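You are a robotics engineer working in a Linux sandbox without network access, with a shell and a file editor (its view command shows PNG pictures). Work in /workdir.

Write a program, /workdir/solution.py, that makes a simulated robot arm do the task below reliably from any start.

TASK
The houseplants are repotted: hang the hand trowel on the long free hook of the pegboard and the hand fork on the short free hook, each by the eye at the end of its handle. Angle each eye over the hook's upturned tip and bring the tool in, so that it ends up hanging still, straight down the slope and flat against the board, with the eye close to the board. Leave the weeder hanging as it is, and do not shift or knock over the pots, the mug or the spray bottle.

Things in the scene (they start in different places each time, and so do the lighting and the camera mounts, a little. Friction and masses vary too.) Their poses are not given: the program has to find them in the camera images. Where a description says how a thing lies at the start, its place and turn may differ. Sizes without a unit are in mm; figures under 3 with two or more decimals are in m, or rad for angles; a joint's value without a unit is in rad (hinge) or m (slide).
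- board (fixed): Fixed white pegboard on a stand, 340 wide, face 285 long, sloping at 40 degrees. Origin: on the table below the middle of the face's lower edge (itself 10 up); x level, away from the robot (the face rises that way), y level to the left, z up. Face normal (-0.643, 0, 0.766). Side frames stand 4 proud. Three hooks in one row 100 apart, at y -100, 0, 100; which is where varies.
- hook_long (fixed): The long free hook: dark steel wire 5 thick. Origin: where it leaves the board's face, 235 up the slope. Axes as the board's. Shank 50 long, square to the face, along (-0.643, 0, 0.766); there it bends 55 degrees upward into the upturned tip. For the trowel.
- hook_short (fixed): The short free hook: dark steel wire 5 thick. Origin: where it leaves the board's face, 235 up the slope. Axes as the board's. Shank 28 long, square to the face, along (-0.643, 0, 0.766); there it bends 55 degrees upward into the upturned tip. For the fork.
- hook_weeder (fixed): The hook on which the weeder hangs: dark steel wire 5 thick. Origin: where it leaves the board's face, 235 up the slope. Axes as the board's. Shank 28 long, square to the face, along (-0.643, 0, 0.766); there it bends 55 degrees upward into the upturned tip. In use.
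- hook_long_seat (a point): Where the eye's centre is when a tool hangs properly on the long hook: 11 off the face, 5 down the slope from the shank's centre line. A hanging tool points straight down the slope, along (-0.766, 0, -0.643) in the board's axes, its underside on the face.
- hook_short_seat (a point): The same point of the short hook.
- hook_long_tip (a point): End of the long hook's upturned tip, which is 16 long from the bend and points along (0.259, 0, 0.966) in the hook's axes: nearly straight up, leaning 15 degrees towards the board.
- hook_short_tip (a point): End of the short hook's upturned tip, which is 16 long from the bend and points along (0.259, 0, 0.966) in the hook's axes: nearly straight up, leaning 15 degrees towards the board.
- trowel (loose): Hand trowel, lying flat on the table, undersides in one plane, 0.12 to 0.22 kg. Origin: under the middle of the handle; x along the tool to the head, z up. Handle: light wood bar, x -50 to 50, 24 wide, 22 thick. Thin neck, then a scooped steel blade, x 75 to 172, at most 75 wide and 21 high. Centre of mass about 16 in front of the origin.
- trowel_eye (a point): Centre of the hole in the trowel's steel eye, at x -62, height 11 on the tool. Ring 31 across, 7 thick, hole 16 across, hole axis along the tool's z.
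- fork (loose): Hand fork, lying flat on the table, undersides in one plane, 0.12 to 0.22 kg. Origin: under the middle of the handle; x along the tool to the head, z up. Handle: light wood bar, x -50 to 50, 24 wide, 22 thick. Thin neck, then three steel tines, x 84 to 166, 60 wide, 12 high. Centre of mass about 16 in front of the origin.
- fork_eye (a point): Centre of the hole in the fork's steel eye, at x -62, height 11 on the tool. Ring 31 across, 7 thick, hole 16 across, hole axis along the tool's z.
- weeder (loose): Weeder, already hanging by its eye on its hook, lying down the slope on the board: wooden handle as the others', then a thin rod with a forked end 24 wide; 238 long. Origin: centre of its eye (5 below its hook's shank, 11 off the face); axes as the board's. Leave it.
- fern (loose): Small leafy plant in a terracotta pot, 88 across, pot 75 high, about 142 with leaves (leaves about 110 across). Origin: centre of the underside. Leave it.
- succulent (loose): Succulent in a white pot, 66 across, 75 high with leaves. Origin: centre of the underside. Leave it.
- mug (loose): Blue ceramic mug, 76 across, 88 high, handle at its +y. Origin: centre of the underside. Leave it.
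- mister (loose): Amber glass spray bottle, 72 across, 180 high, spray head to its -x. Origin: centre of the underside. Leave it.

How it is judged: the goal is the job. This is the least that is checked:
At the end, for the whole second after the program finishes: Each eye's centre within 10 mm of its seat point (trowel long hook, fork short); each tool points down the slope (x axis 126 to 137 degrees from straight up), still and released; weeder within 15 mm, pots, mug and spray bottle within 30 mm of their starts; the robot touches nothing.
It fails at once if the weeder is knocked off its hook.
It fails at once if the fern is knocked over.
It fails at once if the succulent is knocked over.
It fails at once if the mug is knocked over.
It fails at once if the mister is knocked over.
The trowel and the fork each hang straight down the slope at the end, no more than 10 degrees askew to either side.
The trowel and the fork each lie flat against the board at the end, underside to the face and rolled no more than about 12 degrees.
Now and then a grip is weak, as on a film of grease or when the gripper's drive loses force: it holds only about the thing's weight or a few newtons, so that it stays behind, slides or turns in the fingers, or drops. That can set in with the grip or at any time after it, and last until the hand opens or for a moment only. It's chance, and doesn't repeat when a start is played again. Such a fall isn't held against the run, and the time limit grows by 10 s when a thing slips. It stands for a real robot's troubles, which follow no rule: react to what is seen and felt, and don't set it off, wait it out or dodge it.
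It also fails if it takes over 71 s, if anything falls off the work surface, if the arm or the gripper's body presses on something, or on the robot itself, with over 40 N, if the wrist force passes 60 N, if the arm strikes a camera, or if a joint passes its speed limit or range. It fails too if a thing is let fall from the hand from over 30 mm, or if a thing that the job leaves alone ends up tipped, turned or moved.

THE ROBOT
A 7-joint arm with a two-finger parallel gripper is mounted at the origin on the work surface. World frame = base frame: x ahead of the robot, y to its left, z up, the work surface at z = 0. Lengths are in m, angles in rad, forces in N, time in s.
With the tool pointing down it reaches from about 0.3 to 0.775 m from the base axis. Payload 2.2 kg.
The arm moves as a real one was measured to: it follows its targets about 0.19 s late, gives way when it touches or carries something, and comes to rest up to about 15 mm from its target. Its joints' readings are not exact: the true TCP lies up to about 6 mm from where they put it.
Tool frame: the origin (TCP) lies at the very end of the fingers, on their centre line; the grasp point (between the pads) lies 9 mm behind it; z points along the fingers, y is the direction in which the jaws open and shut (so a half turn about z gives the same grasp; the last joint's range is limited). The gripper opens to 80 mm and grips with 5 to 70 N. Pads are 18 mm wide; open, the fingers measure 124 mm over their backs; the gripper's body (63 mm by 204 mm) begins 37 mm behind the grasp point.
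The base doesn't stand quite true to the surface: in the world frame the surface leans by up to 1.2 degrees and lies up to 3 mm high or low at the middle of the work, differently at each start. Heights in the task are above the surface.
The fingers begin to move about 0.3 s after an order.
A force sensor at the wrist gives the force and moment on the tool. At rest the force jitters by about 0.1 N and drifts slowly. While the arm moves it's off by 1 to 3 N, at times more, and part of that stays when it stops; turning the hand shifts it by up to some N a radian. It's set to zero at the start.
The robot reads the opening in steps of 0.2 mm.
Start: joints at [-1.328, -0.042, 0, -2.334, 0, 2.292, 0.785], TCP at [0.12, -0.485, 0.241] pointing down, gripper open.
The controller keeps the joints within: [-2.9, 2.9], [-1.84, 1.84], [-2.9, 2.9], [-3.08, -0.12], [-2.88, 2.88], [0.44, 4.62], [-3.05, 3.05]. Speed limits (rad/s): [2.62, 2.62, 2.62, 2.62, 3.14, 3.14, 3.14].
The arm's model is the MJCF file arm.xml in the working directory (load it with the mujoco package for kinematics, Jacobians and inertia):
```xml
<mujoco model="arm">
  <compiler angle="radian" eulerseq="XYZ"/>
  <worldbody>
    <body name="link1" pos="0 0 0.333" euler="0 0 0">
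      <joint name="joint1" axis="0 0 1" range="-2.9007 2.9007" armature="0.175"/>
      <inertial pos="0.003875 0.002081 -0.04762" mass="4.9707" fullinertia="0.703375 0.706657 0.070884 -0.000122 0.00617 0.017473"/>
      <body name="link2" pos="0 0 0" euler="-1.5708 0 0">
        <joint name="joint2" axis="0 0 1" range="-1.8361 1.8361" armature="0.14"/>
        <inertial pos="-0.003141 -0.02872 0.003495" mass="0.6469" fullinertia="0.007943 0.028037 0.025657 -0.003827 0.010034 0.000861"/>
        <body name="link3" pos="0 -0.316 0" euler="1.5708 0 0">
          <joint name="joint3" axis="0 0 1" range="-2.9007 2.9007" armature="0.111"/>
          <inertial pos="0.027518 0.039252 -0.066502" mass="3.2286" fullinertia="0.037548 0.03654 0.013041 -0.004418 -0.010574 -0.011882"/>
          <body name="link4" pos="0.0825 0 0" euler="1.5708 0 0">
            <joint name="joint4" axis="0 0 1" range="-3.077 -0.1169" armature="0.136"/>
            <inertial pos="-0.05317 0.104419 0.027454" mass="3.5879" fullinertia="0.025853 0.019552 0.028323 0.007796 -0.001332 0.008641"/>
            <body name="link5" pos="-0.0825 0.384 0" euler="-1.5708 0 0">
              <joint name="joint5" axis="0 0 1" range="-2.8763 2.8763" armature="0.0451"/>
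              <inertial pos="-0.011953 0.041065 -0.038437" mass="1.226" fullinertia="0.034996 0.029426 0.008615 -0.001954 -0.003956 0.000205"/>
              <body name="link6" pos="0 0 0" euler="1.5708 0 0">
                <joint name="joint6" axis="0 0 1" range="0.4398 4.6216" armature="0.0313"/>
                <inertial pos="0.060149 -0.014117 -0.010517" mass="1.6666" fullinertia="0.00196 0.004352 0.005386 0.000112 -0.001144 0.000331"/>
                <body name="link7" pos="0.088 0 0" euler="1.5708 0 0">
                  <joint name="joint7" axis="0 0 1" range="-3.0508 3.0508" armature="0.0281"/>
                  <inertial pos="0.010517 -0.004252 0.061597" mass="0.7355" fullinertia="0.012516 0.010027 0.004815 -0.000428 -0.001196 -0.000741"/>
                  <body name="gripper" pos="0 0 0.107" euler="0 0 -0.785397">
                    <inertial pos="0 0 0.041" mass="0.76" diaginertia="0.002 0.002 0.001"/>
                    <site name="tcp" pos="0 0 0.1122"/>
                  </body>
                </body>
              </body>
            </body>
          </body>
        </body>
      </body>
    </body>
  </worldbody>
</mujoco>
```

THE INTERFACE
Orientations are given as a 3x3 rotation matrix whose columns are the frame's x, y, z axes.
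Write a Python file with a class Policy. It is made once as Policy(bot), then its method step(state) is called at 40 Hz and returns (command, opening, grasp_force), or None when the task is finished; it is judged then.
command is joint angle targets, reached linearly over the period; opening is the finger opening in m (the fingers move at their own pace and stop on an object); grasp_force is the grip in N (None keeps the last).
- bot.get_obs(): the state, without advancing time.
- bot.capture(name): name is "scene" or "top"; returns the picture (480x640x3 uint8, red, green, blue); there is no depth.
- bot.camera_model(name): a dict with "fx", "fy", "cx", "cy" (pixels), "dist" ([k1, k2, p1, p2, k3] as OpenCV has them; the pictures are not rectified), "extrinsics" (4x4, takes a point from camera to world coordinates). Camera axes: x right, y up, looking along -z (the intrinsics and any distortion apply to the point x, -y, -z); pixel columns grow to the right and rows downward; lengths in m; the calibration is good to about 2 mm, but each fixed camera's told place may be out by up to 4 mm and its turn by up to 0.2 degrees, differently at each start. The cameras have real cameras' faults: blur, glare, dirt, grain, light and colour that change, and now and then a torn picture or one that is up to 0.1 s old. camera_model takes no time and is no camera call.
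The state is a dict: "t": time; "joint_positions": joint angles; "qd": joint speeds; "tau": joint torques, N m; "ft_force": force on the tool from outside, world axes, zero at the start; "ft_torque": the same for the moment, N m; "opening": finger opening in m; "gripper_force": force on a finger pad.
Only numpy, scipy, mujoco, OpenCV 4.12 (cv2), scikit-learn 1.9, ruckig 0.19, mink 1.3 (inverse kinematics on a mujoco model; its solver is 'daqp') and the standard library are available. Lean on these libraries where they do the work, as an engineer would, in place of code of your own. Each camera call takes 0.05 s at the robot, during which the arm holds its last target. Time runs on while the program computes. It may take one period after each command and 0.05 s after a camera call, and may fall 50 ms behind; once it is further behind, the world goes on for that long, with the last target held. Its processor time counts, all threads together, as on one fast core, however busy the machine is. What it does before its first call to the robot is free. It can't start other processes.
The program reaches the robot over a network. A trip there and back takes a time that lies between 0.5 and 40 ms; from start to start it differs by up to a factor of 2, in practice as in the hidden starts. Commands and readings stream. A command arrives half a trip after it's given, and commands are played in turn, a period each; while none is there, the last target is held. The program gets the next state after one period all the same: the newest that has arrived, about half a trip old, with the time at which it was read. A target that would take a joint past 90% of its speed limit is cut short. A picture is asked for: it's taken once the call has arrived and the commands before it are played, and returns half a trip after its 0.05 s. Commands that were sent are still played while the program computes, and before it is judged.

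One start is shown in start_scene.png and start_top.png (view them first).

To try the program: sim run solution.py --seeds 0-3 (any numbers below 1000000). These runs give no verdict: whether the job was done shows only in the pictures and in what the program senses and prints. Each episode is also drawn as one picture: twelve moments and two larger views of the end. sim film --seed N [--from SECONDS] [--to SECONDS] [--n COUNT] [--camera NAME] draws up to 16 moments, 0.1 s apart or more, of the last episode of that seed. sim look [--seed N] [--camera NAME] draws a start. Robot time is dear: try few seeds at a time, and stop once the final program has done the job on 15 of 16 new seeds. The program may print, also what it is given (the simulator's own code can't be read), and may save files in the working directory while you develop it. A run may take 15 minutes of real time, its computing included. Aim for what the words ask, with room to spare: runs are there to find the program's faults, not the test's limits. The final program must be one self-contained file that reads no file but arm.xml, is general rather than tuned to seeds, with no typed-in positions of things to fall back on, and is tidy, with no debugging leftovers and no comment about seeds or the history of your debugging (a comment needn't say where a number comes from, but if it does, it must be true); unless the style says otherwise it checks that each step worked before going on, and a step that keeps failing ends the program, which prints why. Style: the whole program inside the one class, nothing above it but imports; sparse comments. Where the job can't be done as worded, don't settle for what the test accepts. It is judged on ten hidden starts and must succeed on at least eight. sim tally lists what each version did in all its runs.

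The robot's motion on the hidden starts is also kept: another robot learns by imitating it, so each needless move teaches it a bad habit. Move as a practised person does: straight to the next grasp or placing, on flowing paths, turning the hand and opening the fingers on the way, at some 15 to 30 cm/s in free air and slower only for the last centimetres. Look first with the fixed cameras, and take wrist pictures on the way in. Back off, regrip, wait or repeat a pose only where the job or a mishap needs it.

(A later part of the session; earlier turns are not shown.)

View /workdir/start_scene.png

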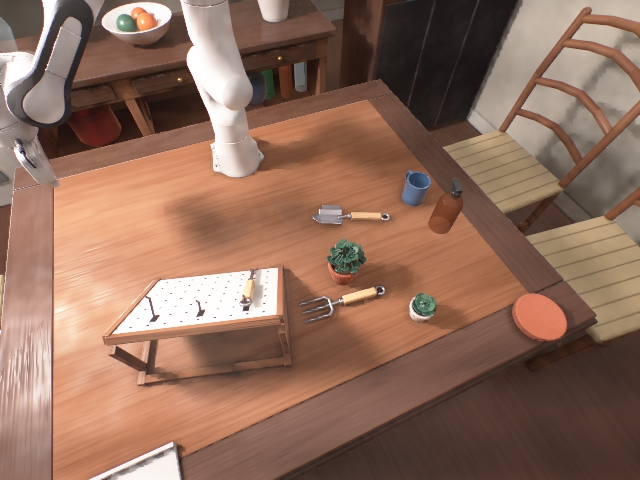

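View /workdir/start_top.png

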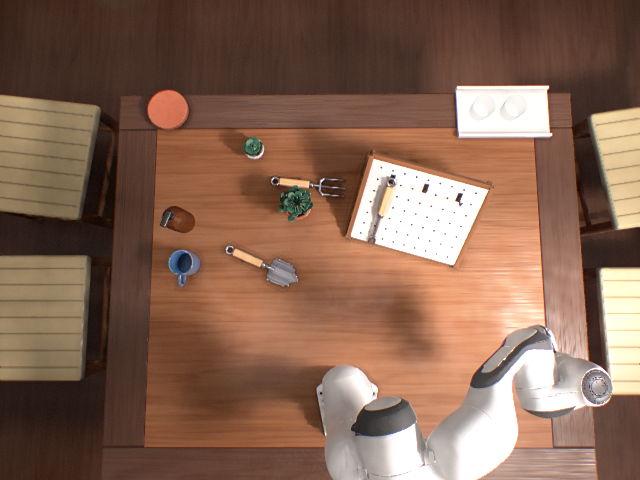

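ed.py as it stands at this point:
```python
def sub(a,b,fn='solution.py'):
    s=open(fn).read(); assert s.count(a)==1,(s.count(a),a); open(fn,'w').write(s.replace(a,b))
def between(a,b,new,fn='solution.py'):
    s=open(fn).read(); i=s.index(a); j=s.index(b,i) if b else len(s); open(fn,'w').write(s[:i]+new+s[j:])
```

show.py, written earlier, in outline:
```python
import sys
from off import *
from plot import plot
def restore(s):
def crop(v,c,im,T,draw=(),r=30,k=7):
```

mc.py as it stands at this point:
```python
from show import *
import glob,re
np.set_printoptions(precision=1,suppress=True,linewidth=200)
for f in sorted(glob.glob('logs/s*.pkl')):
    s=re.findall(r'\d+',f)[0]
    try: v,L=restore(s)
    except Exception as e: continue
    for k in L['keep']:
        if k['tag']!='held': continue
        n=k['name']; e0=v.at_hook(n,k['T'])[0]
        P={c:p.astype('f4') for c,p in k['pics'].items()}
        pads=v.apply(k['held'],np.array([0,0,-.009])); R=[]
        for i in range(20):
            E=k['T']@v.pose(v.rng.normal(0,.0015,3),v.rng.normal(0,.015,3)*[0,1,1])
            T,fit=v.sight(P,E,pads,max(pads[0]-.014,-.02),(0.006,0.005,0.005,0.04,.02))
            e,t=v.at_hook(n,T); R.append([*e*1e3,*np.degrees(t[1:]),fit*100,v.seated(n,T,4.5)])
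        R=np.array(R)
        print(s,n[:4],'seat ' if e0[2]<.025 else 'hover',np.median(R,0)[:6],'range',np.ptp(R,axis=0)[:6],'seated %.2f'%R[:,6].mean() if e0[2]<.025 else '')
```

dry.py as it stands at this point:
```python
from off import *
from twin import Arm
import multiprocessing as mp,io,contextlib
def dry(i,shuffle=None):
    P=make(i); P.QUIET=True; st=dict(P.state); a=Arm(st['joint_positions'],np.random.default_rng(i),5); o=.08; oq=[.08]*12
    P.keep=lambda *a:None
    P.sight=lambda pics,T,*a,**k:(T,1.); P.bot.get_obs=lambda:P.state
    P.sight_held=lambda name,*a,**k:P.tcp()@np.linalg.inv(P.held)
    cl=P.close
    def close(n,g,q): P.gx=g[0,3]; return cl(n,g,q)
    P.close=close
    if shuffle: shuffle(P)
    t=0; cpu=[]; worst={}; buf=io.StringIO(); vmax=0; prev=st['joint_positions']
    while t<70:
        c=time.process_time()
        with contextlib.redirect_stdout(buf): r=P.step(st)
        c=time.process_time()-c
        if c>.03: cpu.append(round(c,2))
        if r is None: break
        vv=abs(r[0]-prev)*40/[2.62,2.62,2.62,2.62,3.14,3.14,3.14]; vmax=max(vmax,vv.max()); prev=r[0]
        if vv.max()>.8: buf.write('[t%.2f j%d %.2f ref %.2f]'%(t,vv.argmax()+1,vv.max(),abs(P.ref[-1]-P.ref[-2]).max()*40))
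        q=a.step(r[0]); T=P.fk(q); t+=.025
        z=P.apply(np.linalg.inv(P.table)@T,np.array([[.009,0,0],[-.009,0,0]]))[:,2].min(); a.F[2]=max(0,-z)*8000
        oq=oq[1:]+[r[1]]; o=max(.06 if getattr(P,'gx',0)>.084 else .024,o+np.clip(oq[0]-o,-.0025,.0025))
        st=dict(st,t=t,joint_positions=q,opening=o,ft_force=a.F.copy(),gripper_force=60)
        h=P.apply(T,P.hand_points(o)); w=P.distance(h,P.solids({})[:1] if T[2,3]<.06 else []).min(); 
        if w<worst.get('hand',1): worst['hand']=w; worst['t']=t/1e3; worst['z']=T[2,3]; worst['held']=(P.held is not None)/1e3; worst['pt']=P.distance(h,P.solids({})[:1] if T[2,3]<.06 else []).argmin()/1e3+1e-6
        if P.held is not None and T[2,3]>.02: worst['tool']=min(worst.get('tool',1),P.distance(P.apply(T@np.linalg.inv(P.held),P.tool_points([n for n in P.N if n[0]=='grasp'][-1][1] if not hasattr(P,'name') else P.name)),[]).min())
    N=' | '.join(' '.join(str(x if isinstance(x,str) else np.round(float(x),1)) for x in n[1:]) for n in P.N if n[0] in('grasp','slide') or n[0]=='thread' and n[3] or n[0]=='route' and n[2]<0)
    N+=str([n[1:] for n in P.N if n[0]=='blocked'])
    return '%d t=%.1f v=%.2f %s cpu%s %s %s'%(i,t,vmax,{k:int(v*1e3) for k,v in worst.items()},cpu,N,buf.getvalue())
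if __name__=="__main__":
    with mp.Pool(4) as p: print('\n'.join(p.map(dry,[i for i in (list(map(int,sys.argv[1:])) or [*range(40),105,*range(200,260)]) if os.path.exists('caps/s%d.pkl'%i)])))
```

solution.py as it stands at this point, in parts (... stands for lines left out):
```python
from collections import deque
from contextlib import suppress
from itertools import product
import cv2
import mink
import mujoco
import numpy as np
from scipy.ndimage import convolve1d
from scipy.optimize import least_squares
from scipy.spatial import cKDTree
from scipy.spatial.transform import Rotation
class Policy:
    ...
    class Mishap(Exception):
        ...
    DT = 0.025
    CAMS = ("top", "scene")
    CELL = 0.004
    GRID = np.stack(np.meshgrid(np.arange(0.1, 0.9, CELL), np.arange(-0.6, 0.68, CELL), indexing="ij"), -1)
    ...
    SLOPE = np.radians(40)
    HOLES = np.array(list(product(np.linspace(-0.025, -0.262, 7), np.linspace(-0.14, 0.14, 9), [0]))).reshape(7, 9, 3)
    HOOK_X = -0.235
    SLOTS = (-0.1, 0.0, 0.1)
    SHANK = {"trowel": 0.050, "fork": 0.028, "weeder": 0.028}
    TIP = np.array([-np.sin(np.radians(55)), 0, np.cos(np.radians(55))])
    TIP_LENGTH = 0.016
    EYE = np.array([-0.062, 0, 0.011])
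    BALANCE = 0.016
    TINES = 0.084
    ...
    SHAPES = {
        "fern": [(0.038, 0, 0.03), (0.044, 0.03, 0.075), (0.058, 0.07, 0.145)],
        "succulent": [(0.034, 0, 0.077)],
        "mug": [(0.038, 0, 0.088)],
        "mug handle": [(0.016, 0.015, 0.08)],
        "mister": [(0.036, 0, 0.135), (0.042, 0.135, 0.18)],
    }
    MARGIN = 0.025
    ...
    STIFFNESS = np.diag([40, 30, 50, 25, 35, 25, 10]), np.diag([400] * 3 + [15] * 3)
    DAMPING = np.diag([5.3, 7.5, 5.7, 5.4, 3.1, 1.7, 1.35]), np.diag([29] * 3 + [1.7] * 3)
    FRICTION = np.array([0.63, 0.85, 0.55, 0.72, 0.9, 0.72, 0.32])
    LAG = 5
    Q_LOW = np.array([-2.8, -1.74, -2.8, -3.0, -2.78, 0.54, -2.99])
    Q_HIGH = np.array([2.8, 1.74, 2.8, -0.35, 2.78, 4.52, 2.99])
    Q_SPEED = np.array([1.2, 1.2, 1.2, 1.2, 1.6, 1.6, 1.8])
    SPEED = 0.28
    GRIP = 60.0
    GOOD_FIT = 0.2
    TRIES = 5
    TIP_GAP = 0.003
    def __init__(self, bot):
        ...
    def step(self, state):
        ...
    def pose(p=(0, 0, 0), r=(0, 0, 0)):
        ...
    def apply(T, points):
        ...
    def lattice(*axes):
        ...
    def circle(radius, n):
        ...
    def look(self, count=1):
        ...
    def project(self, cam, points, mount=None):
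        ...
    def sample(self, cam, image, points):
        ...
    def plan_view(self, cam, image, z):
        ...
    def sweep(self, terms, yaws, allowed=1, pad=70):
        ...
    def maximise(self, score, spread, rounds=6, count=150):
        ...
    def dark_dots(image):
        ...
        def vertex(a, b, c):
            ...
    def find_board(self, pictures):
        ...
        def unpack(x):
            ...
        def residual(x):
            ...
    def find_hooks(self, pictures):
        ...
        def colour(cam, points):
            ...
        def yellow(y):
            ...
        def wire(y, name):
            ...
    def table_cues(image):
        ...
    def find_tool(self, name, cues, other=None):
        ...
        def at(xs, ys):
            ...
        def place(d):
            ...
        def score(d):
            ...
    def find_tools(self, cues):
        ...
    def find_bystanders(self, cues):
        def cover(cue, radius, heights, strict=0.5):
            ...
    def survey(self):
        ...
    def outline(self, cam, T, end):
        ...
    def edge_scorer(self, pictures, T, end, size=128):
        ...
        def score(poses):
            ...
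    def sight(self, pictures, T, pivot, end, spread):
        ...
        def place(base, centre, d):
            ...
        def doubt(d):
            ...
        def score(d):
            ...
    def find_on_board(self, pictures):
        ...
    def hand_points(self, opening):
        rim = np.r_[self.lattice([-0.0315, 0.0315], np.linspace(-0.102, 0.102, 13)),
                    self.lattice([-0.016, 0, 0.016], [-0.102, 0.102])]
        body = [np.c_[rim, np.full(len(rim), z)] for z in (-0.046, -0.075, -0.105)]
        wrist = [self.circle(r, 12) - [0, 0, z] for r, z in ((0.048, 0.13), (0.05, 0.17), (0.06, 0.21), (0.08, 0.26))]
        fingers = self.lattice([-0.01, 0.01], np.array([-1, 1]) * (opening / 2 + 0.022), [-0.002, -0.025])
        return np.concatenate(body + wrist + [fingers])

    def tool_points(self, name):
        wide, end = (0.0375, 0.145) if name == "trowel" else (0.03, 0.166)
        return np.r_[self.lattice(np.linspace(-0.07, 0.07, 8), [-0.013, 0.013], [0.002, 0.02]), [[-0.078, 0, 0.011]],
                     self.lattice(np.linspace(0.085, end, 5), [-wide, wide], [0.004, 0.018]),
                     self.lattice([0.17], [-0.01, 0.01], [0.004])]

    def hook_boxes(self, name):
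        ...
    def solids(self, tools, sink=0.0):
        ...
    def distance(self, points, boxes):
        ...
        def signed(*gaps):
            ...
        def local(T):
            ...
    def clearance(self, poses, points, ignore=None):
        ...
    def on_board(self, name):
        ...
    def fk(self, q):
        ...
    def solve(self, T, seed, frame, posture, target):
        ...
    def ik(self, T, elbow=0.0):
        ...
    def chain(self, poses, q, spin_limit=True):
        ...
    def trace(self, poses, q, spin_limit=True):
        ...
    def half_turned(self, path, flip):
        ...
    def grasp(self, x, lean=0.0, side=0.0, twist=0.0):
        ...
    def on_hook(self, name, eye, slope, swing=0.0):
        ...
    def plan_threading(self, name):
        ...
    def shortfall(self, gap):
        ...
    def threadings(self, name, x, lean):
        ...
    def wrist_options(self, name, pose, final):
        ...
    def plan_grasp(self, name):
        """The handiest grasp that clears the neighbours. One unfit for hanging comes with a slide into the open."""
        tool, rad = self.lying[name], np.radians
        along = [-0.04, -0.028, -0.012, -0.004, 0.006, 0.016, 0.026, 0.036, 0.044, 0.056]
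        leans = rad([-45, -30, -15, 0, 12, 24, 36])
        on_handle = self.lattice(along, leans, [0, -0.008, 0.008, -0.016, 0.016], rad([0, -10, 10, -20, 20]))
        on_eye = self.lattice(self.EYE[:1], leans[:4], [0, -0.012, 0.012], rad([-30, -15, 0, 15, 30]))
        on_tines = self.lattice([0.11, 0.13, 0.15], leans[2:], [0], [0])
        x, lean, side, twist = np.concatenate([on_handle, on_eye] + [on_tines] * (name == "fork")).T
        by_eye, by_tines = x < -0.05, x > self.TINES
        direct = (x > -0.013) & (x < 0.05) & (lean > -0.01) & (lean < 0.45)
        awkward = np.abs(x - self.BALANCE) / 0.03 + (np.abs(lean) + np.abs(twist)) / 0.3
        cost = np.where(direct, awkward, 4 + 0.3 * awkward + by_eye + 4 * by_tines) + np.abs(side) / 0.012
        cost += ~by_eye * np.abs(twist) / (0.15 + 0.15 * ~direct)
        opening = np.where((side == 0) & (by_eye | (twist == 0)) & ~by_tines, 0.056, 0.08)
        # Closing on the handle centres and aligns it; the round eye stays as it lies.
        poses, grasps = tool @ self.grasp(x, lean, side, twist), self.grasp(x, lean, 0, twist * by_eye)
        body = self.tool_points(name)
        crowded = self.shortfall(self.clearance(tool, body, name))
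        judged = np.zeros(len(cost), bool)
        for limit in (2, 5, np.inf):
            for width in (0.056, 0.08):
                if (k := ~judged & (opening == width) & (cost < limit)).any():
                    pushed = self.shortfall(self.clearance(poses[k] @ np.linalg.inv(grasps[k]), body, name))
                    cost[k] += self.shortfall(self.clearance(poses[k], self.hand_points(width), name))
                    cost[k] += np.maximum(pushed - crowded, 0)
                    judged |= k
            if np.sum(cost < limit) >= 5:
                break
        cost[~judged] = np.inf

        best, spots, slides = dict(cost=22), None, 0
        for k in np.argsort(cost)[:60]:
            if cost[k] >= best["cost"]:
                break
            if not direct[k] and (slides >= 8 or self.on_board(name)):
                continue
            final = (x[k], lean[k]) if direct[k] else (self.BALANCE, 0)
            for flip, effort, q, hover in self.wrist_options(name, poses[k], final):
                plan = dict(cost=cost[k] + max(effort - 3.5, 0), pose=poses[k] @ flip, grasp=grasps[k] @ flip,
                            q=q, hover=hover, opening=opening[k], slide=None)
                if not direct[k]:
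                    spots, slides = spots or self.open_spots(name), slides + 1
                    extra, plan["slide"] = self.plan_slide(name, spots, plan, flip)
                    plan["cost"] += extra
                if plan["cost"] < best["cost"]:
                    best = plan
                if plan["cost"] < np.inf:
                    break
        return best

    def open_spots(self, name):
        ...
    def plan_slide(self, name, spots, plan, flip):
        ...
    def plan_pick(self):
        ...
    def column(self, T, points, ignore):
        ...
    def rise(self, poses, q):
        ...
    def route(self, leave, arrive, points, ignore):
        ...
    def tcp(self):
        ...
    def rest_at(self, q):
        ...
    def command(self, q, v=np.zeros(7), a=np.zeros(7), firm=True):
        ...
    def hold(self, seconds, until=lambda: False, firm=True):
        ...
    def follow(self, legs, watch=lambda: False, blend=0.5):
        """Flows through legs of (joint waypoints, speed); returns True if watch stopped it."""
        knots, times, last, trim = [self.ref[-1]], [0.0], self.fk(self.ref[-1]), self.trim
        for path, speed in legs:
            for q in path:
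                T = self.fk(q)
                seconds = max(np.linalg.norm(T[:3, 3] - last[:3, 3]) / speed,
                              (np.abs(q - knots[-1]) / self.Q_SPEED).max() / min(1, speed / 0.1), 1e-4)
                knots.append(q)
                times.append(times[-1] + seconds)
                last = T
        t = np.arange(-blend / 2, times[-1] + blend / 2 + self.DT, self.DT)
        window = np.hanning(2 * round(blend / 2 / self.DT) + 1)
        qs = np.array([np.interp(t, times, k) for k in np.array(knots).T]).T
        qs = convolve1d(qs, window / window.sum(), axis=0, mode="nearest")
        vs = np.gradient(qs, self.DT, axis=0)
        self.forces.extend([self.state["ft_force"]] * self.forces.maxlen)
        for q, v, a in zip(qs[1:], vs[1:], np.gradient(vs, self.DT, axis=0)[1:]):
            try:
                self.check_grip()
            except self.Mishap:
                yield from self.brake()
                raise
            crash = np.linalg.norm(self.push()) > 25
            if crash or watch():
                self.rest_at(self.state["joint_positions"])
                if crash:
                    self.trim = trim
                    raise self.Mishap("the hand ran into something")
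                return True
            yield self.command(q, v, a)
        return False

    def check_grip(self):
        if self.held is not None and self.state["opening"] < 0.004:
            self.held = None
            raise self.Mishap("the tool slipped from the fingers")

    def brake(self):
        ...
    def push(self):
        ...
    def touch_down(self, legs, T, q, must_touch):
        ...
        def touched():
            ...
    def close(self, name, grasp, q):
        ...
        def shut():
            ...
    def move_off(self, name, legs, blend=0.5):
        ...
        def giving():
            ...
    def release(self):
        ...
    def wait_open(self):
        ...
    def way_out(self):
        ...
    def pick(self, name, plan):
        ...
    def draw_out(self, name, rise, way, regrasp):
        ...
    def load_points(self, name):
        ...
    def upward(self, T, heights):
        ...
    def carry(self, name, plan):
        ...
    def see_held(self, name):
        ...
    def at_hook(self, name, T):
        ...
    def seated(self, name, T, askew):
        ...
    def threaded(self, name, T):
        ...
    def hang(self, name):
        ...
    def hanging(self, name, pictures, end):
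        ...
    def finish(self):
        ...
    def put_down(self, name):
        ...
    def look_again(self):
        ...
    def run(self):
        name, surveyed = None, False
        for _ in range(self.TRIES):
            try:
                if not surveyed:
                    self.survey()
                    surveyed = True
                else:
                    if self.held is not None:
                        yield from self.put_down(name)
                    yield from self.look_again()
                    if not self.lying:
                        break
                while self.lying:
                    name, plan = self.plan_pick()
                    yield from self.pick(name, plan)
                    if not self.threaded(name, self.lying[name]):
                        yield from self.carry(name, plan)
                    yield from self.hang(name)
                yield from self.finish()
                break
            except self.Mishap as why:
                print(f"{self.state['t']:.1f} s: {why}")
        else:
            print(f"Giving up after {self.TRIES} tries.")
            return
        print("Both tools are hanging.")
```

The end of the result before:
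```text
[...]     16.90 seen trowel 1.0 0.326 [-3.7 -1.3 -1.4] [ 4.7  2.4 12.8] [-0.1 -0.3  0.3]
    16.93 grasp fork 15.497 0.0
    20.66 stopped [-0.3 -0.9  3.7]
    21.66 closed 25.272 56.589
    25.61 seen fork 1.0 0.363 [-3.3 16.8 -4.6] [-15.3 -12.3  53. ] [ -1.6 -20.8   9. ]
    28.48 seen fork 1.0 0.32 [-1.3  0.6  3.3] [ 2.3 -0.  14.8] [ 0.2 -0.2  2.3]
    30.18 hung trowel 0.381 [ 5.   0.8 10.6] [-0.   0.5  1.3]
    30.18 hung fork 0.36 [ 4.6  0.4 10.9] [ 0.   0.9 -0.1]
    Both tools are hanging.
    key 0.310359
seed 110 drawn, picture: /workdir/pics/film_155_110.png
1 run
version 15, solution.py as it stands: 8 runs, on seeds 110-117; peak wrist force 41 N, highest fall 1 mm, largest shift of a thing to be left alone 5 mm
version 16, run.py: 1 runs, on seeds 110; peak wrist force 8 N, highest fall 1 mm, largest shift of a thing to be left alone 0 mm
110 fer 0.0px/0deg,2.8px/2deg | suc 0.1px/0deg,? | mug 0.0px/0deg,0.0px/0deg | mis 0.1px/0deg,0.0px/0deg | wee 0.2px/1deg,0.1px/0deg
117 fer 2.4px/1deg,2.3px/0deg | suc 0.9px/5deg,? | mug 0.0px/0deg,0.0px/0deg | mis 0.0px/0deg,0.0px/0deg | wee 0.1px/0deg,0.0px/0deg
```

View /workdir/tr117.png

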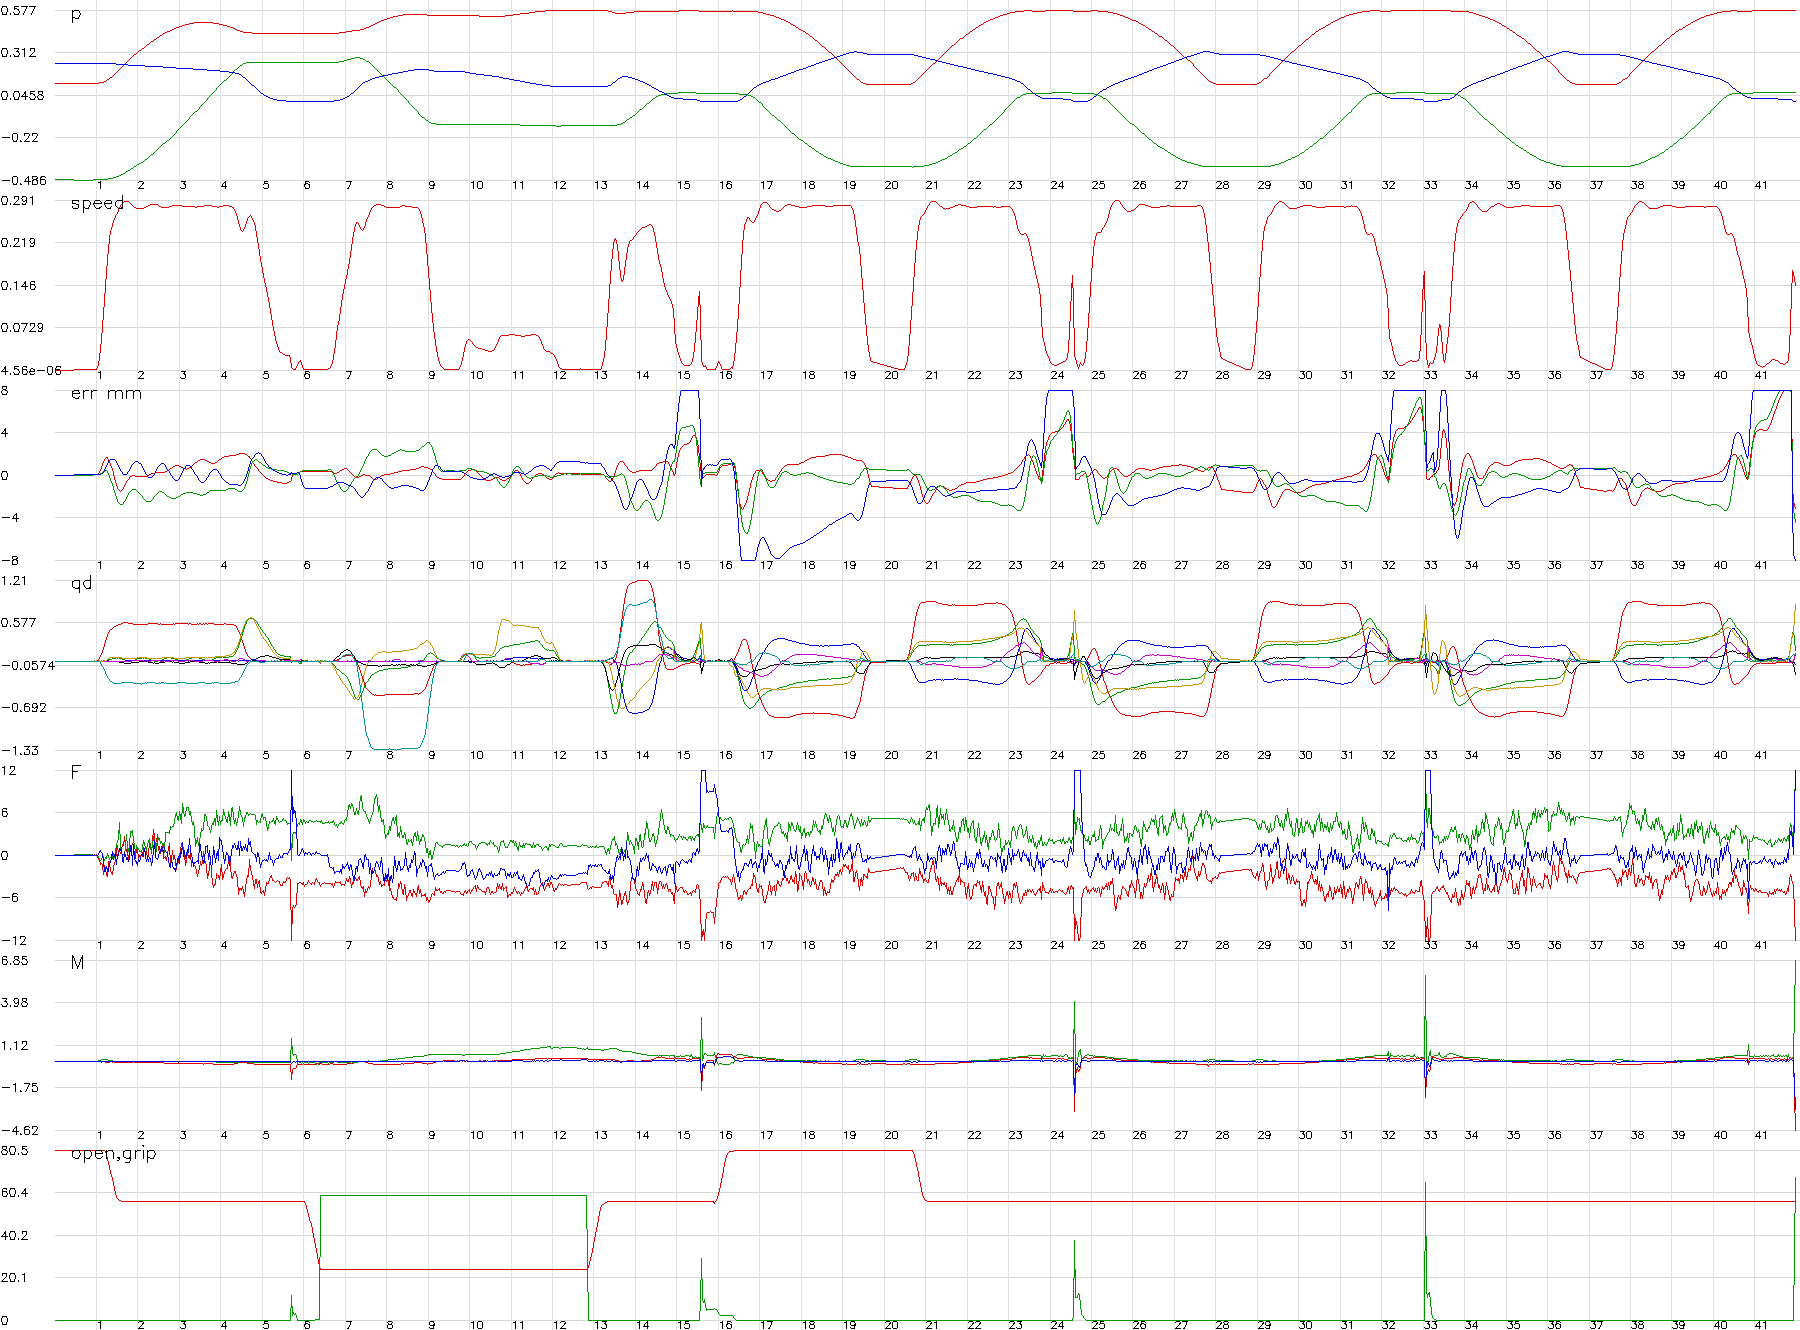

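```bash
cd /workdir && export OMP_NUM_THREADS=1 && python - <<'P'
from ed import sub,between
sub('''    def tool_points(self, name):''','''    def arm_points(self, path):
        """Points on the wrist housing and the forearm, for each set of joints."""
        hub = [self.circle(0.056, 10)[:, [0, 2, 1]] + [0, y, 0] for y in (-0.055, -0.01, 0.035, 0.08, 0.125)]
        forearm = [self.circle(0.06, 10) + [0, y, z] for y, z in ((0.065, -0.08), (0.04, -0.16), (0, -0.24))]
        shape, link, points = np.concatenate(hub + forearm), self.data.body("link5"), []
        for q in path:
            self.fk(q)
            points.append(shape @ link.xmat.reshape(3, 3).T + link.xpos)
        return np.array(points)

    def arm_cost(self, path):
        return self.shortfall(self.distance(self.arm_points(path), self.solids({})).min())

    def tool_points(self, name):''')
P
cat > arm.py <<'P'
from show import *
import glob,re
for f in sorted(glob.glob('logs/s*.pkl')):
    s=re.findall(r'\d+',f)[0]; v,L=restore(s); v.hung=[]; S=L['steps']; Q=[x[0]['joint_positions'] for x in S]; t=np.array([x[0]['t'] for x in S])
    g=np.array([v.distance(p,v.solids({})).min() for p in v.arm_points(Q)]); e=np.array([np.linalg.norm((v.fk(x[0]['joint_positions'])-v.fk(x[1]))[:3,3]) for x in S])
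    print(s,'min arm gap %.0f at %.1f; max err %.1f at %.1f'%(g.min()*1e3,t[g.argmin()],e.max()*1e3,t[e.argmax()]))
    if s=='117':
        for i in np.nonzero((t>14.7)&(t<15.6))[0][::2]: print('   %.2f gap %.0f err %.0f z %.0f'%(t[i],g[i]*1e3,e[i]*1e3,v.fk(Q[i])[2,3]*1e3))
o=[]
for s,i in(('117',1),('103',1),('110',3)):
    v,L=restore(s); k=L['keep'][i]; q=min(L['steps'],key=lambda x:abs(x[0]['t']-k['t']))[0]['joint_positions']; A=v.arm_points([q])[0]; r=[]
    for c in v.CAMS:
        im=cv2.resize(k['pics'][c][...,::-1],None,fx=2,fy=2); U=v.project(c,A)*2
        for u in U: cv2.circle(im,tuple(u.astype(int)),2,(0,0,255),-1)
        for u in v.project(c,v.apply(v.fk(q),v.hand_points(.024)))*2: cv2.circle(im,tuple(u.astype(int)),2,(0,160,0),-1)
        r.append(cv2.getRectSubPix(im,(520,520),tuple(U[:50].mean(0))))
    o.append(np.vstack(r))
cv2.imwrite('z.png',np.hstack(o))
P
python arm.py
```

View /workdir/z.png

```text
103 min arm gap 40 at 17.5; max err 5.0 at 14.6
105 min arm gap 42 at 18.0; max err 4.1 at 14.5
110 min arm gap 26 at 8.8; max err 4.7 at 18.3
117 min arm gap -32 at 33.2; max err 28.2 at 41.8
   14.72 gap -3 err 3 z 52
   14.77 gap -4 err 3 z 45
   14.82 gap -10 err 3 z 39
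   14.87 gap -16 err 3 z 33
   14.92 gap -18 err 3 z 27
   14.97 gap -17 err 4 z 24
   15.02 gap -16 err 6 z 23
   15.07 gap -16 err 8 z 22
   15.12 gap -15 err 10 z 21
   15.17 gap -15 err 11 z 21
   15.22 gap -15 err 12 z 20
   15.27 gap -15 err 12 z 20
   15.32 gap -15 err 13 z 20
   15.37 gap -15 err 14 z 19
   15.42 gap -15 err 14 z 18
   15.47 gap -18 err 13 z 15
   15.52 gap -22 err 9 z 11
   15.57 gap -28 err 4 z 5
16 min arm gap 15 at 18.8; max err 4.7 at 17.4
17 min arm gap 28 at 6.7; max err 9.3 at 33.9
18 min arm gap 23 at 4.8; max err 10.9 at 9.6
19 min arm gap 21 at 18.8; max err 6.8 at 18.0
20 min arm gap 33 at 5.5; max err 5.6 at 4.7
21 min arm gap 24 at 5.2; max err 5.4 at 8.7
22 min arm gap 21 at 20.2; max err 3.6 at 12.4
223 min arm gap 29 at 7.5; max err 10.6 at 7.2
23 min arm gap 47 at 14.4; max err 4.8 at 12.1
24 min arm gap 30 at 31.0; max err 12.9 at 9.2
25 min arm gap 100 at 0.0; max err 3.7 at 15.7
256 min arm gap 20 at 6.3; max err 5.3 at 17.0
26 min arm gap 36 at 6.8; max err 6.7 at 14.0
27 min arm gap 33 at 5.9; max err 7.0 at 21.9
28 min arm gap 22 at 16.5; max err 4.1 at 15.7
29 min arm gap 26 at 5.5; max err 5.5 at 28.5
34 min arm gap 73 at 4.7; max err 5.8 at 9.5
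38 min arm gap -6 at 11.8; max err 5.7 at 14.9
```

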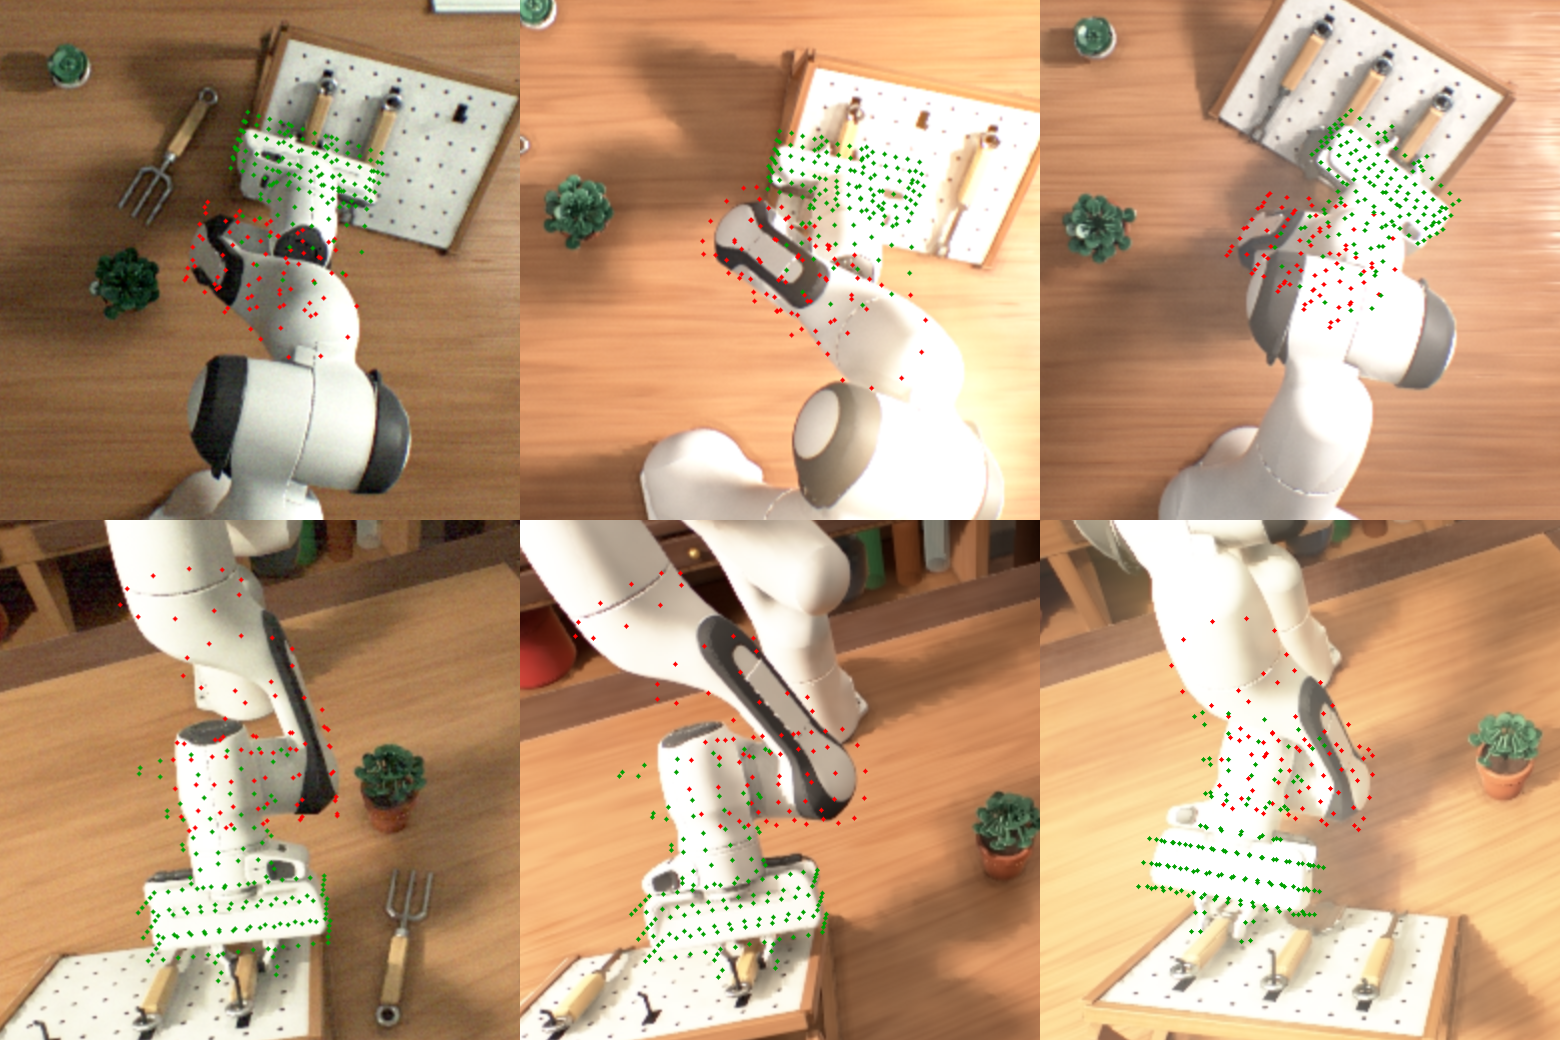

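```bash
cd /workdir && export OMP_NUM_THREADS=1 && python - <<'P'
from show import *
for s in '17 18 223 24 117'.split():
    v,L=restore(s); S=L['steps']; t=np.array([x[0]['t'] for x in S]); e=np.array([np.linalg.norm((v.fk(x[0]['joint_positions'])-v.fk(x[1]))[:3,3]) for x in S])
    print(s,[ '%.2f:%.0f/%.2f'%(t[i],e[i]*1e3,abs(S[i][0]['qd']).max()) for i in np.nonzero(e>.008)[0]][:24])
P
sed -n '/def threadings/,/def plan_grasp/p;/def plan_slide/,/def tcp/p' solution.py
```

```text
17 ['8.58:9/0.07', '8.61:9/0.01', '8.63:9/0.02', '8.66:9/0.05', '33.88:9/0.25', '33.90:9/0.14', '33.92:9/0.02', '33.95:9/0.06', '33.98:8/0.08']
18 ['9.52:8/0.13', '9.54:10/0.09', '9.57:10/0.05', '9.59:11/0.02', '9.62:11/0.03', '9.64:10/0.04', '9.67:9/0.05', '9.69:9/0.04']
223 ['7.19:8/0.19', '7.22:10/0.11', '7.24:11/0.02', '7.27:11/0.03', '7.29:10/0.07', '7.32:9/0.11']
24 ['9.10:10/0.23', '9.12:11/0.16', '9.15:12/0.08', '9.18:13/0.01', '9.20:13/0.03', '9.22:12/0.06', '9.25:11/0.07', '9.28:10/0.08', '9.30:8/0.08', '37.30:8/0.19', '37.33:9/0.20', '37.35:9/0.22', '37.38:10/0.24', '37.40:10/0.38', '37.42:10/0.54', '37.45:10/0.70', '37.48:9/0.83', '37.50:9/0.94', '37.52:8/1.01']
117 ['15.07:8/0.09', '15.09:9/0.07', '15.12:10/0.06', '15.14:10/0.06', '15.17:11/0.06', '15.19:11/0.05', '15.22:12/0.04', '15.24:12/0.03', '15.27:12/0.03', '15.29:13/0.03', '15.32:13/0.03', '15.34:14/0.03', '15.37:14/0.05', '15.39:14/0.08', '15.42:14/0.10', '15.44:14/0.14', '15.47:13/0.19', '15.49:11/0.23', '15.52:9/0.27', '16.54:9/0.40', '16.57:10/0.47', '16.59:11/0.53', '16.62:12/0.58', '16.64:12/0.63']
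    def threadings(self, name, x, lean):
        """Per half turn of the hand, the effort and first joints of the calmest way onto the hook.

        Tilting onto the board takes the wrist through its singularity, unless the elbow is swung to suit.
        """
        if (name, x, lean) not in self.known_threadings:
            poses, options = self.thread[name] @ self.grasp(x, lean), ([], [])
            for elbow in (0, -0.35, 0.35, -0.7, 0.7, -1.1, 1.1):
                with suppress(self.Mishap):
                    path = [self.ik(poses[0], elbow)]
                    path += self.trace(poses[1:], path[0], spin_limit=False)
                    roll = np.abs(self.fk(path[-1]) - poses[-1]).max()
                    effort = np.abs(np.diff(path, axis=0)).sum() + 0.3 * abs(elbow) + 40 * roll
                    for flip in (0, 1):
                        if (turned := self.half_turned(path, flip)) is not None:
                            options[flip].append((effort, elbow, turned[0]))
            self.known_threadings[name, x, lean] = [min(o, default=None) for o in options]
        return self.known_threadings[name, x, lean]

    def wrist_options(self, name, pose, final):
        """The hand's half turns that reach both a grasp and the hook, least joint travel first."""
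        options = []
        with suppress(self.Mishap):
            down = [self.ik(pose)]
            down += self.trace([self.pose((0, 0, 0.1)) @ pose], down[0], spin_limit=False)
            for flip, threading in enumerate(self.threadings(name, *final)):
                if threading and (turned := self.half_turned(down, flip)) is not None:
                    (effort, _, hover), q = threading, turned[0]
                    travel = 0.5 * abs(q[6] - self.ref[-1][6]) + abs(hover[6] - q[6]) + 2 * effort
                    options.append((travel, self.pose(r=(0, 0, np.pi * flip)), effort, q, hover))
        return [option[1:] for option in sorted(options, key=lambda option: option[0])]

    def plan_grasp(self, name):
    def plan_slide(self, name, spots, plan, flip):
        """Cost of the best slide for a grasp, with the hand's poses along it and the grasp to change to."""
        cost, moves = spots
        start, regrasp = plan["pose"] @ np.linalg.inv(plan["grasp"]), self.grasp(self.BALANCE) @ flip
        moves = moves - np.append((np.linalg.inv(self.lying[name]) @ start)[:2, 3], 0)
        moves = moves[:, None] * np.linspace(0, 1, 7)[:, None]
        ways = start @ self.pose(moves * [1, 1, 0], moves * [0, 0, 1])
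        for gaps in (self.clearance(ways, self.tool_points(name), name) + 0.008,
                     self.clearance(ways @ plan["grasp"], self.hand_points(0.056), name)):
            cost = cost + self.shortfall(gaps.min(1)) - self.shortfall(gaps[:, 0]) + 0.5 * self.shortfall(gaps[:, -1])
        shifting = ways[:, -1:] @ np.linspace(plan["grasp"], regrasp, 5)[1:-1]
        cost += self.shortfall(self.clearance(shifting, self.hand_points(plan["opening"]), name).min(1))
        for k in np.argsort(cost)[:4]:
            try:
                self.trace([ways[k, -1] @ plan["grasp"], ways[k, -1] @ regrasp], plan["q"])
            except self.Mishap:
                continue
            return cost[k], (ways[k, ::2] @ plan["grasp"], regrasp)
        return np.inf, None

    def plan_pick(self):
        self.thread = {name: self.plan_threading(name) for name in self.lying}
        self.known_threadings = {}
        plans = {name: self.plan_grasp(name) for name in self.lying}
        name = min(plans, key=lambda name: plans[name]["cost"])
        if "pose" not in plans[name]:
            raise self.Mishap(f"no grasp on the {name} is clear and within reach")
        return name, plans[name]

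    def column(self, T, points, ignore):
        """Poses rising from T, drifting away from whatever is close."""
        drifts = np.r_[[[0, 0, 0]], self.circle(0.015, 8), self.circle(0.035, 12), self.circle(0.055, 12)]
        heights = np.array([0.02, 0.04, 0.06, 0.1, 0.14, 0.18, 0.22])
        share = np.array([0, 0.5, 1, 1, 1, 1, 1] if self.held is None else [0.4, 0.8, 1, 1, 1, 1, 1])
        poses = self.pose(drifts[:, None] * share[:, None] + heights[:, None] * [0, 0, 1]) @ T
        cost = self.shortfall(self.clearance(poses, points, ignore)).sum(1) + np.linalg.norm(drifts, axis=1) / 0.03
        return poses[cost.argmin()]

    def rise(self, poses, q):
        """Joints for as many of the rising poses as are within reach."""
        path = self.chain(poses[:1], q)
        with suppress(self.Mishap):
            for T in poses[1:]:
                path += self.chain([T], path[-1])
        return path

    def route(self, leave, arrive, points, ignore):
        """Joins two rising columns of joints by the lowest arch about the base that stays clear."""
        u = np.linspace(0, 1, 21)[:, None]
        ease = 3 * u ** 2 - 2 * u ** 3
        options = []
        for i, j in sorted(product(range(len(leave)), range(len(arrive))), key=sum):
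            seeds = leave[i] + ease * (arrive[j] - leave[i])
            poses = np.array([self.fk(q) for q in seeds])
            x, y, z = poses[[0, -1], :3, 3].T
            a, b = np.c_[np.hypot(x, y), np.arctan2(y, x), z]
            radius, bearing, height = (a + ease * (b - a)).T
            bow = u ** (2 if i == 0 and z[0] > 0.22 else 0.5) * np.sqrt(1 - u)
            lift = 0.15 * np.linalg.norm(poses[0, :3, 3] - poses[-1, :3, 3]) * bow[:, 0]
            poses[:, :3, 3] = np.c_[radius * np.cos(bearing), radius * np.sin(bearing), height + lift]
            gaps = self.clearance(poses, points, ignore)
            gone, left = (np.linalg.norm(poses[:, :3, 3] - end[:3, 3], axis=1) for end in poses[[0, -1]])
            need = np.minimum(np.minimum(gaps[0] + 0.15 * gone, gaps[-1] + 0.15 * left), self.MARGIN + 0.012) - 0.003
            options.append((min((gaps - np.maximum(need, 0.004)).min(), 0), i, j, poses, seeds))
            if options[-1][0] == 0:
                break
        for spare, i, j, poses, seeds in sorted(options, key=lambda option: -option[0])[:3]:
            if spare > -0.025:
                with suppress(self.Mishap):
                    arch = [self.solve(T, q, self.loose, self.calm, q) for T, q in zip(poses[1:-1], seeds[1:])]
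                    return leave[:i + 1] + arch + arrive[j::-1]
        raise self.Mishap("no clear way was found")

    # ---- motion ----

    def tcp(self):
```

```bash
cd /workdir && export OMP_NUM_THREADS=1 && python - <<'P'
from ed import sub,between
sub('''        return self.shortfall(self.distance(self.arm_points(path), self.solids({})).min())
''','''        return self.shortfall(self.distance(self.arm_points(path), self.solids({})).min() + 0.005)
''')
sub('''+ 0.3 * abs(elbow) + 40 * roll
''','''+ 0.3 * abs(elbow) + 40 * roll + self.arm_cost(path[-5:])
''')
between('''        """The hand's half turns that reach both''','''    def plan_grasp''','''        """The hand's half turns that reach both a grasp and the hook, least joint travel first."""
        options = []
        with suppress(self.Mishap):
            down = [self.ik(pose)]
            down += self.trace([self.pose((0, 0, 0.1)) @ pose], down[0], spin_limit=False)
            cramped = self.arm_cost(down[:3])
            for flip, threading in enumerate(self.threadings(name, *final)):
                if threading and (turned := self.half_turned(down, flip)) is not None:
                    (effort, _, hover), q = threading, turned[0]
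                    travel = 0.5 * abs(q[6] - self.ref[-1][6]) + abs(hover[6] - q[6]) + 2 * effort
                    options.append((travel, self.pose(r=(0, 0, np.pi * flip)), max(effort - 3.5, 0) + cramped, q, hover))
        return [option[1:] for option in sorted(options, key=lambda option: option[0])]

''')
sub('''for flip, effort, q, hover in self.wrist_options''','''for flip, strain, q, hover in self.wrist_options''')
sub("cost[k] + max(effort - 3.5, 0),","cost[k] + strain,")
between('''        for k in np.argsort(cost)[:4]:''','''    def plan_pick''','''        best = np.inf, None
        for k in np.argsort(cost)[:6]:
            if cost[k] < best[0]:
                with suppress(self.Mishap):
                    path = self.trace([ways[k, -1] @ plan["grasp"], ways[k, -1] @ regrasp], plan["q"])
                    if (total := cost[k] + self.arm_cost(path) - self.arm_cost(path[:1])) < best[0]:
                        best = total, (ways[k, ::2] @ plan["grasp"], regrasp)
        return best

''')
sub('''            poses[:, :3, 3] = np.c_[radius * np.cos(bearing), radius * np.sin(bearing), height + lift]
            gaps = self.clearance(poses, points, ignore)
''','''            arm = self.arm_points(seeds) - poses[:, None, :3, 3]
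            poses[:, :3, 3] = np.c_[radius * np.cos(bearing), radius * np.sin(bearing), height + lift]
            arm_gaps = self.distance(arm + poses[:, None, :3, 3], self.solids({})).min(1)
            gaps = np.minimum(self.clearance(poses, points, ignore), arm_gaps + 0.005)
''')
sub('''        for q, v, a in zip(qs[1:], vs[1:], np.gradient(vs, self.DT, axis=0)[1:]):
''','''        for i, (q, v, a) in enumerate(zip(qs[1:], vs[1:], np.gradient(vs, self.DT, axis=0)[1:])):
''')
sub('''np.linalg.norm(self.push()) > 25
''','''np.linalg.norm(self.push()) > 25 or (i > 12 and self.stalled())
''')
sub("the hand ran into something","the arm ran into something")
sub('''    def check_grip(self):''','''    def stalled(self):
        """Whether the arm is held back, as by a contact above the force sensor."""
        behind = np.linalg.norm((self.fk(self.ref[0]) - self.tcp())[:3, 3])
        return behind > 0.009 and np.abs(self.state["qd"]).max() < 0.15

    def check_grip(self):''')
s=open('dry.py').read()
s=s.replace("st=dict(st,t=t,","worst['arm']=min(worst.get('arm',1),P.distance(P.arm_points([q]),P.solids({})).min())\n        st=dict(st,qd=(q-st['joint_positions'])*40,t=t,").replace("[*range(40),105,","[*range(40),105,*range(110,118),").replace("    if shuffle","    P.L['keep']=[dict(pics=None)]\n    if shuffle").replace("vv.max()>.8","vv.max()>1")
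open('dry.py','w').write(s)
P
cat > sumdry.py <<'P'
import re
for l in open('dry.txt'):
    m=re.search(r"'hand': (-?\d+)",l)
    if not m: print(l.rstrip()); continue
    g=lambda k:int((re.search(r"'%s': (-?\d+)"%k,l) or [0,99])[1])
    c=[float(x) for x in re.findall(r'(?:fork|trowel) ([\d.]+) ',l)]
    if g('hand')<10 or g('arm')<14 or g('tool')<5 or max(c)>10 or '[] Both' not in l: print(l.rstrip())
P
python dry.py | grep -v '^$' | cut -c1-260 > dry.txt; grep -c "Both tools" dry.txt; python sumdry.py; grep '^117' dry.txt; grep -cE "1\.0(\[| \|)" dry.txt
```

```text
108
11 t=32.9 v=0.59 {'arm': 20, 'hand': 20, 't': 4, 'z': 13, 'held': 0, 'pt': 1, 'tool': 43} cpu[1.04, 0.31] trowel 7.3 1.0 | fork 10.5 1.0[] Both tools are hanging.
13 t=22.9 v=0.63 {'arm': 26, 'hand': 19, 't': 16, 'z': 42, 'held': 1, 'pt': 27, 'tool': 3} cpu[0.74, 0.05, 0.06] fork 0.0 0.0 | trowel 0.7 0.0[] Both tools are hanging.
16 t=25.6 v=0.60 {'arm': 10, 'hand': 19, 't': 18, 'z': 1, 'held': 0, 'pt': 23, 'tool': 23} cpu[0.98, 0.05, 0.22] fork 0.0 0.0 | trowel 2.9 0.0[] Both tools are hanging.
17 t=28.0 v=0.84 {'arm': 23, 'hand': 4, 't': 16, 'z': 5, 'held': 0, 'pt': 25, 'tool': 17} cpu[1.15, 0.05, 0.3, 0.03] fork 4.9 0.0 | trowel 17.4 1.0[] Both tools are hanging.
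23 t=23.0 v=0.69 {'arm': 44, 'hand': 8, 't': 12, 'z': 13, 'held': 0, 'pt': 10, 'tool': 9} cpu[1.51, 0.04, 0.62, 0.06] fork 0.0 0.0 | trowel 12.6 0.0[] Both tools are hanging.
110 t=27.5 v=0.63 {'arm': 20, 'hand': 13, 't': 20, 'z': 38, 'held': 1, 'pt': 23, 'tool': 0} cpu[1.62, 0.04, 0.53, 0.04] trowel 7.5 1.0 | fork 15.5 0.0[] Both tools are hanging.
113 t=15.7 v=0.79 {'arm': 29, 'hand': 23, 't': 6, 'z': 17, 'held': 1, 'pt': 25, 'tool': 48} cpu[0.78, 0.06, 0.09] trowel 1.6 0.0[] 12.9 s: no grasp on the fork is clear and within reach
Both tools are hanging.
115 t=26.2 v=0.59 {'arm': 100, 'hand': 23, 't': 4, 'z': -2, 'held': 0, 'pt': 46, 'tool': 4} cpu[1.03, 0.04, 0.12, 0.05] trowel 0.3 0.0 | fork 0.7 0.0[] Both tools are hanging.
223 t=29.6 v=0.57 {'arm': 26, 'hand': 15, 't': 16, 'z': 7, 'held': 0, 'pt': 12, 'tool': 24} cpu[1.41, 0.03, 0.51, 0.06] trowel 0.4 0.0 | fork 13.1 1.0[] Both tools are hanging.
228 t=24.3 v=0.71 {'arm': 23, 'hand': -3, 't': 15, 'z': 22, 'held': 0, 'pt': 15, 'tool': 13} cpu[1.23, 0.04, 0.33, 0.05] trowel 5.2 0.0 | fork 13.6 0.0[] Both tools are hanging.
240 t=25.0 v=0.98 {'arm': 17, 'hand': 0, 't': 17, 'z': 3, 'held': 0, 'pt': 23, 'tool': 13} cpu[1.4, 0.03, 0.61, 0.06] trowel 5.0 0.0 | fork 21.0 0.0[] Both tools are hanging.
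256 t=28.7 v=0.65 {'arm': 17, 'hand': 15, 't': 6, 'z': 37, 'held': 1, 'pt': 11, 'tool': 18} cpu[1.29, 0.37, 0.05] trowel 4.3 0.0 | fork 10.5 1.0[] Both tools are hanging.
117 t=22.2 v=0.66 {'arm': 17, 'hand': 20, 't': 14, 'z': 0, 'held': 0, 'pt': 0, 'tool': 28} cpu[1.35, 0.03, 0.47, 0.07] trowel 0.7 0.0 | fork 4.4 0.0[] Both tools are hanging.
27
```

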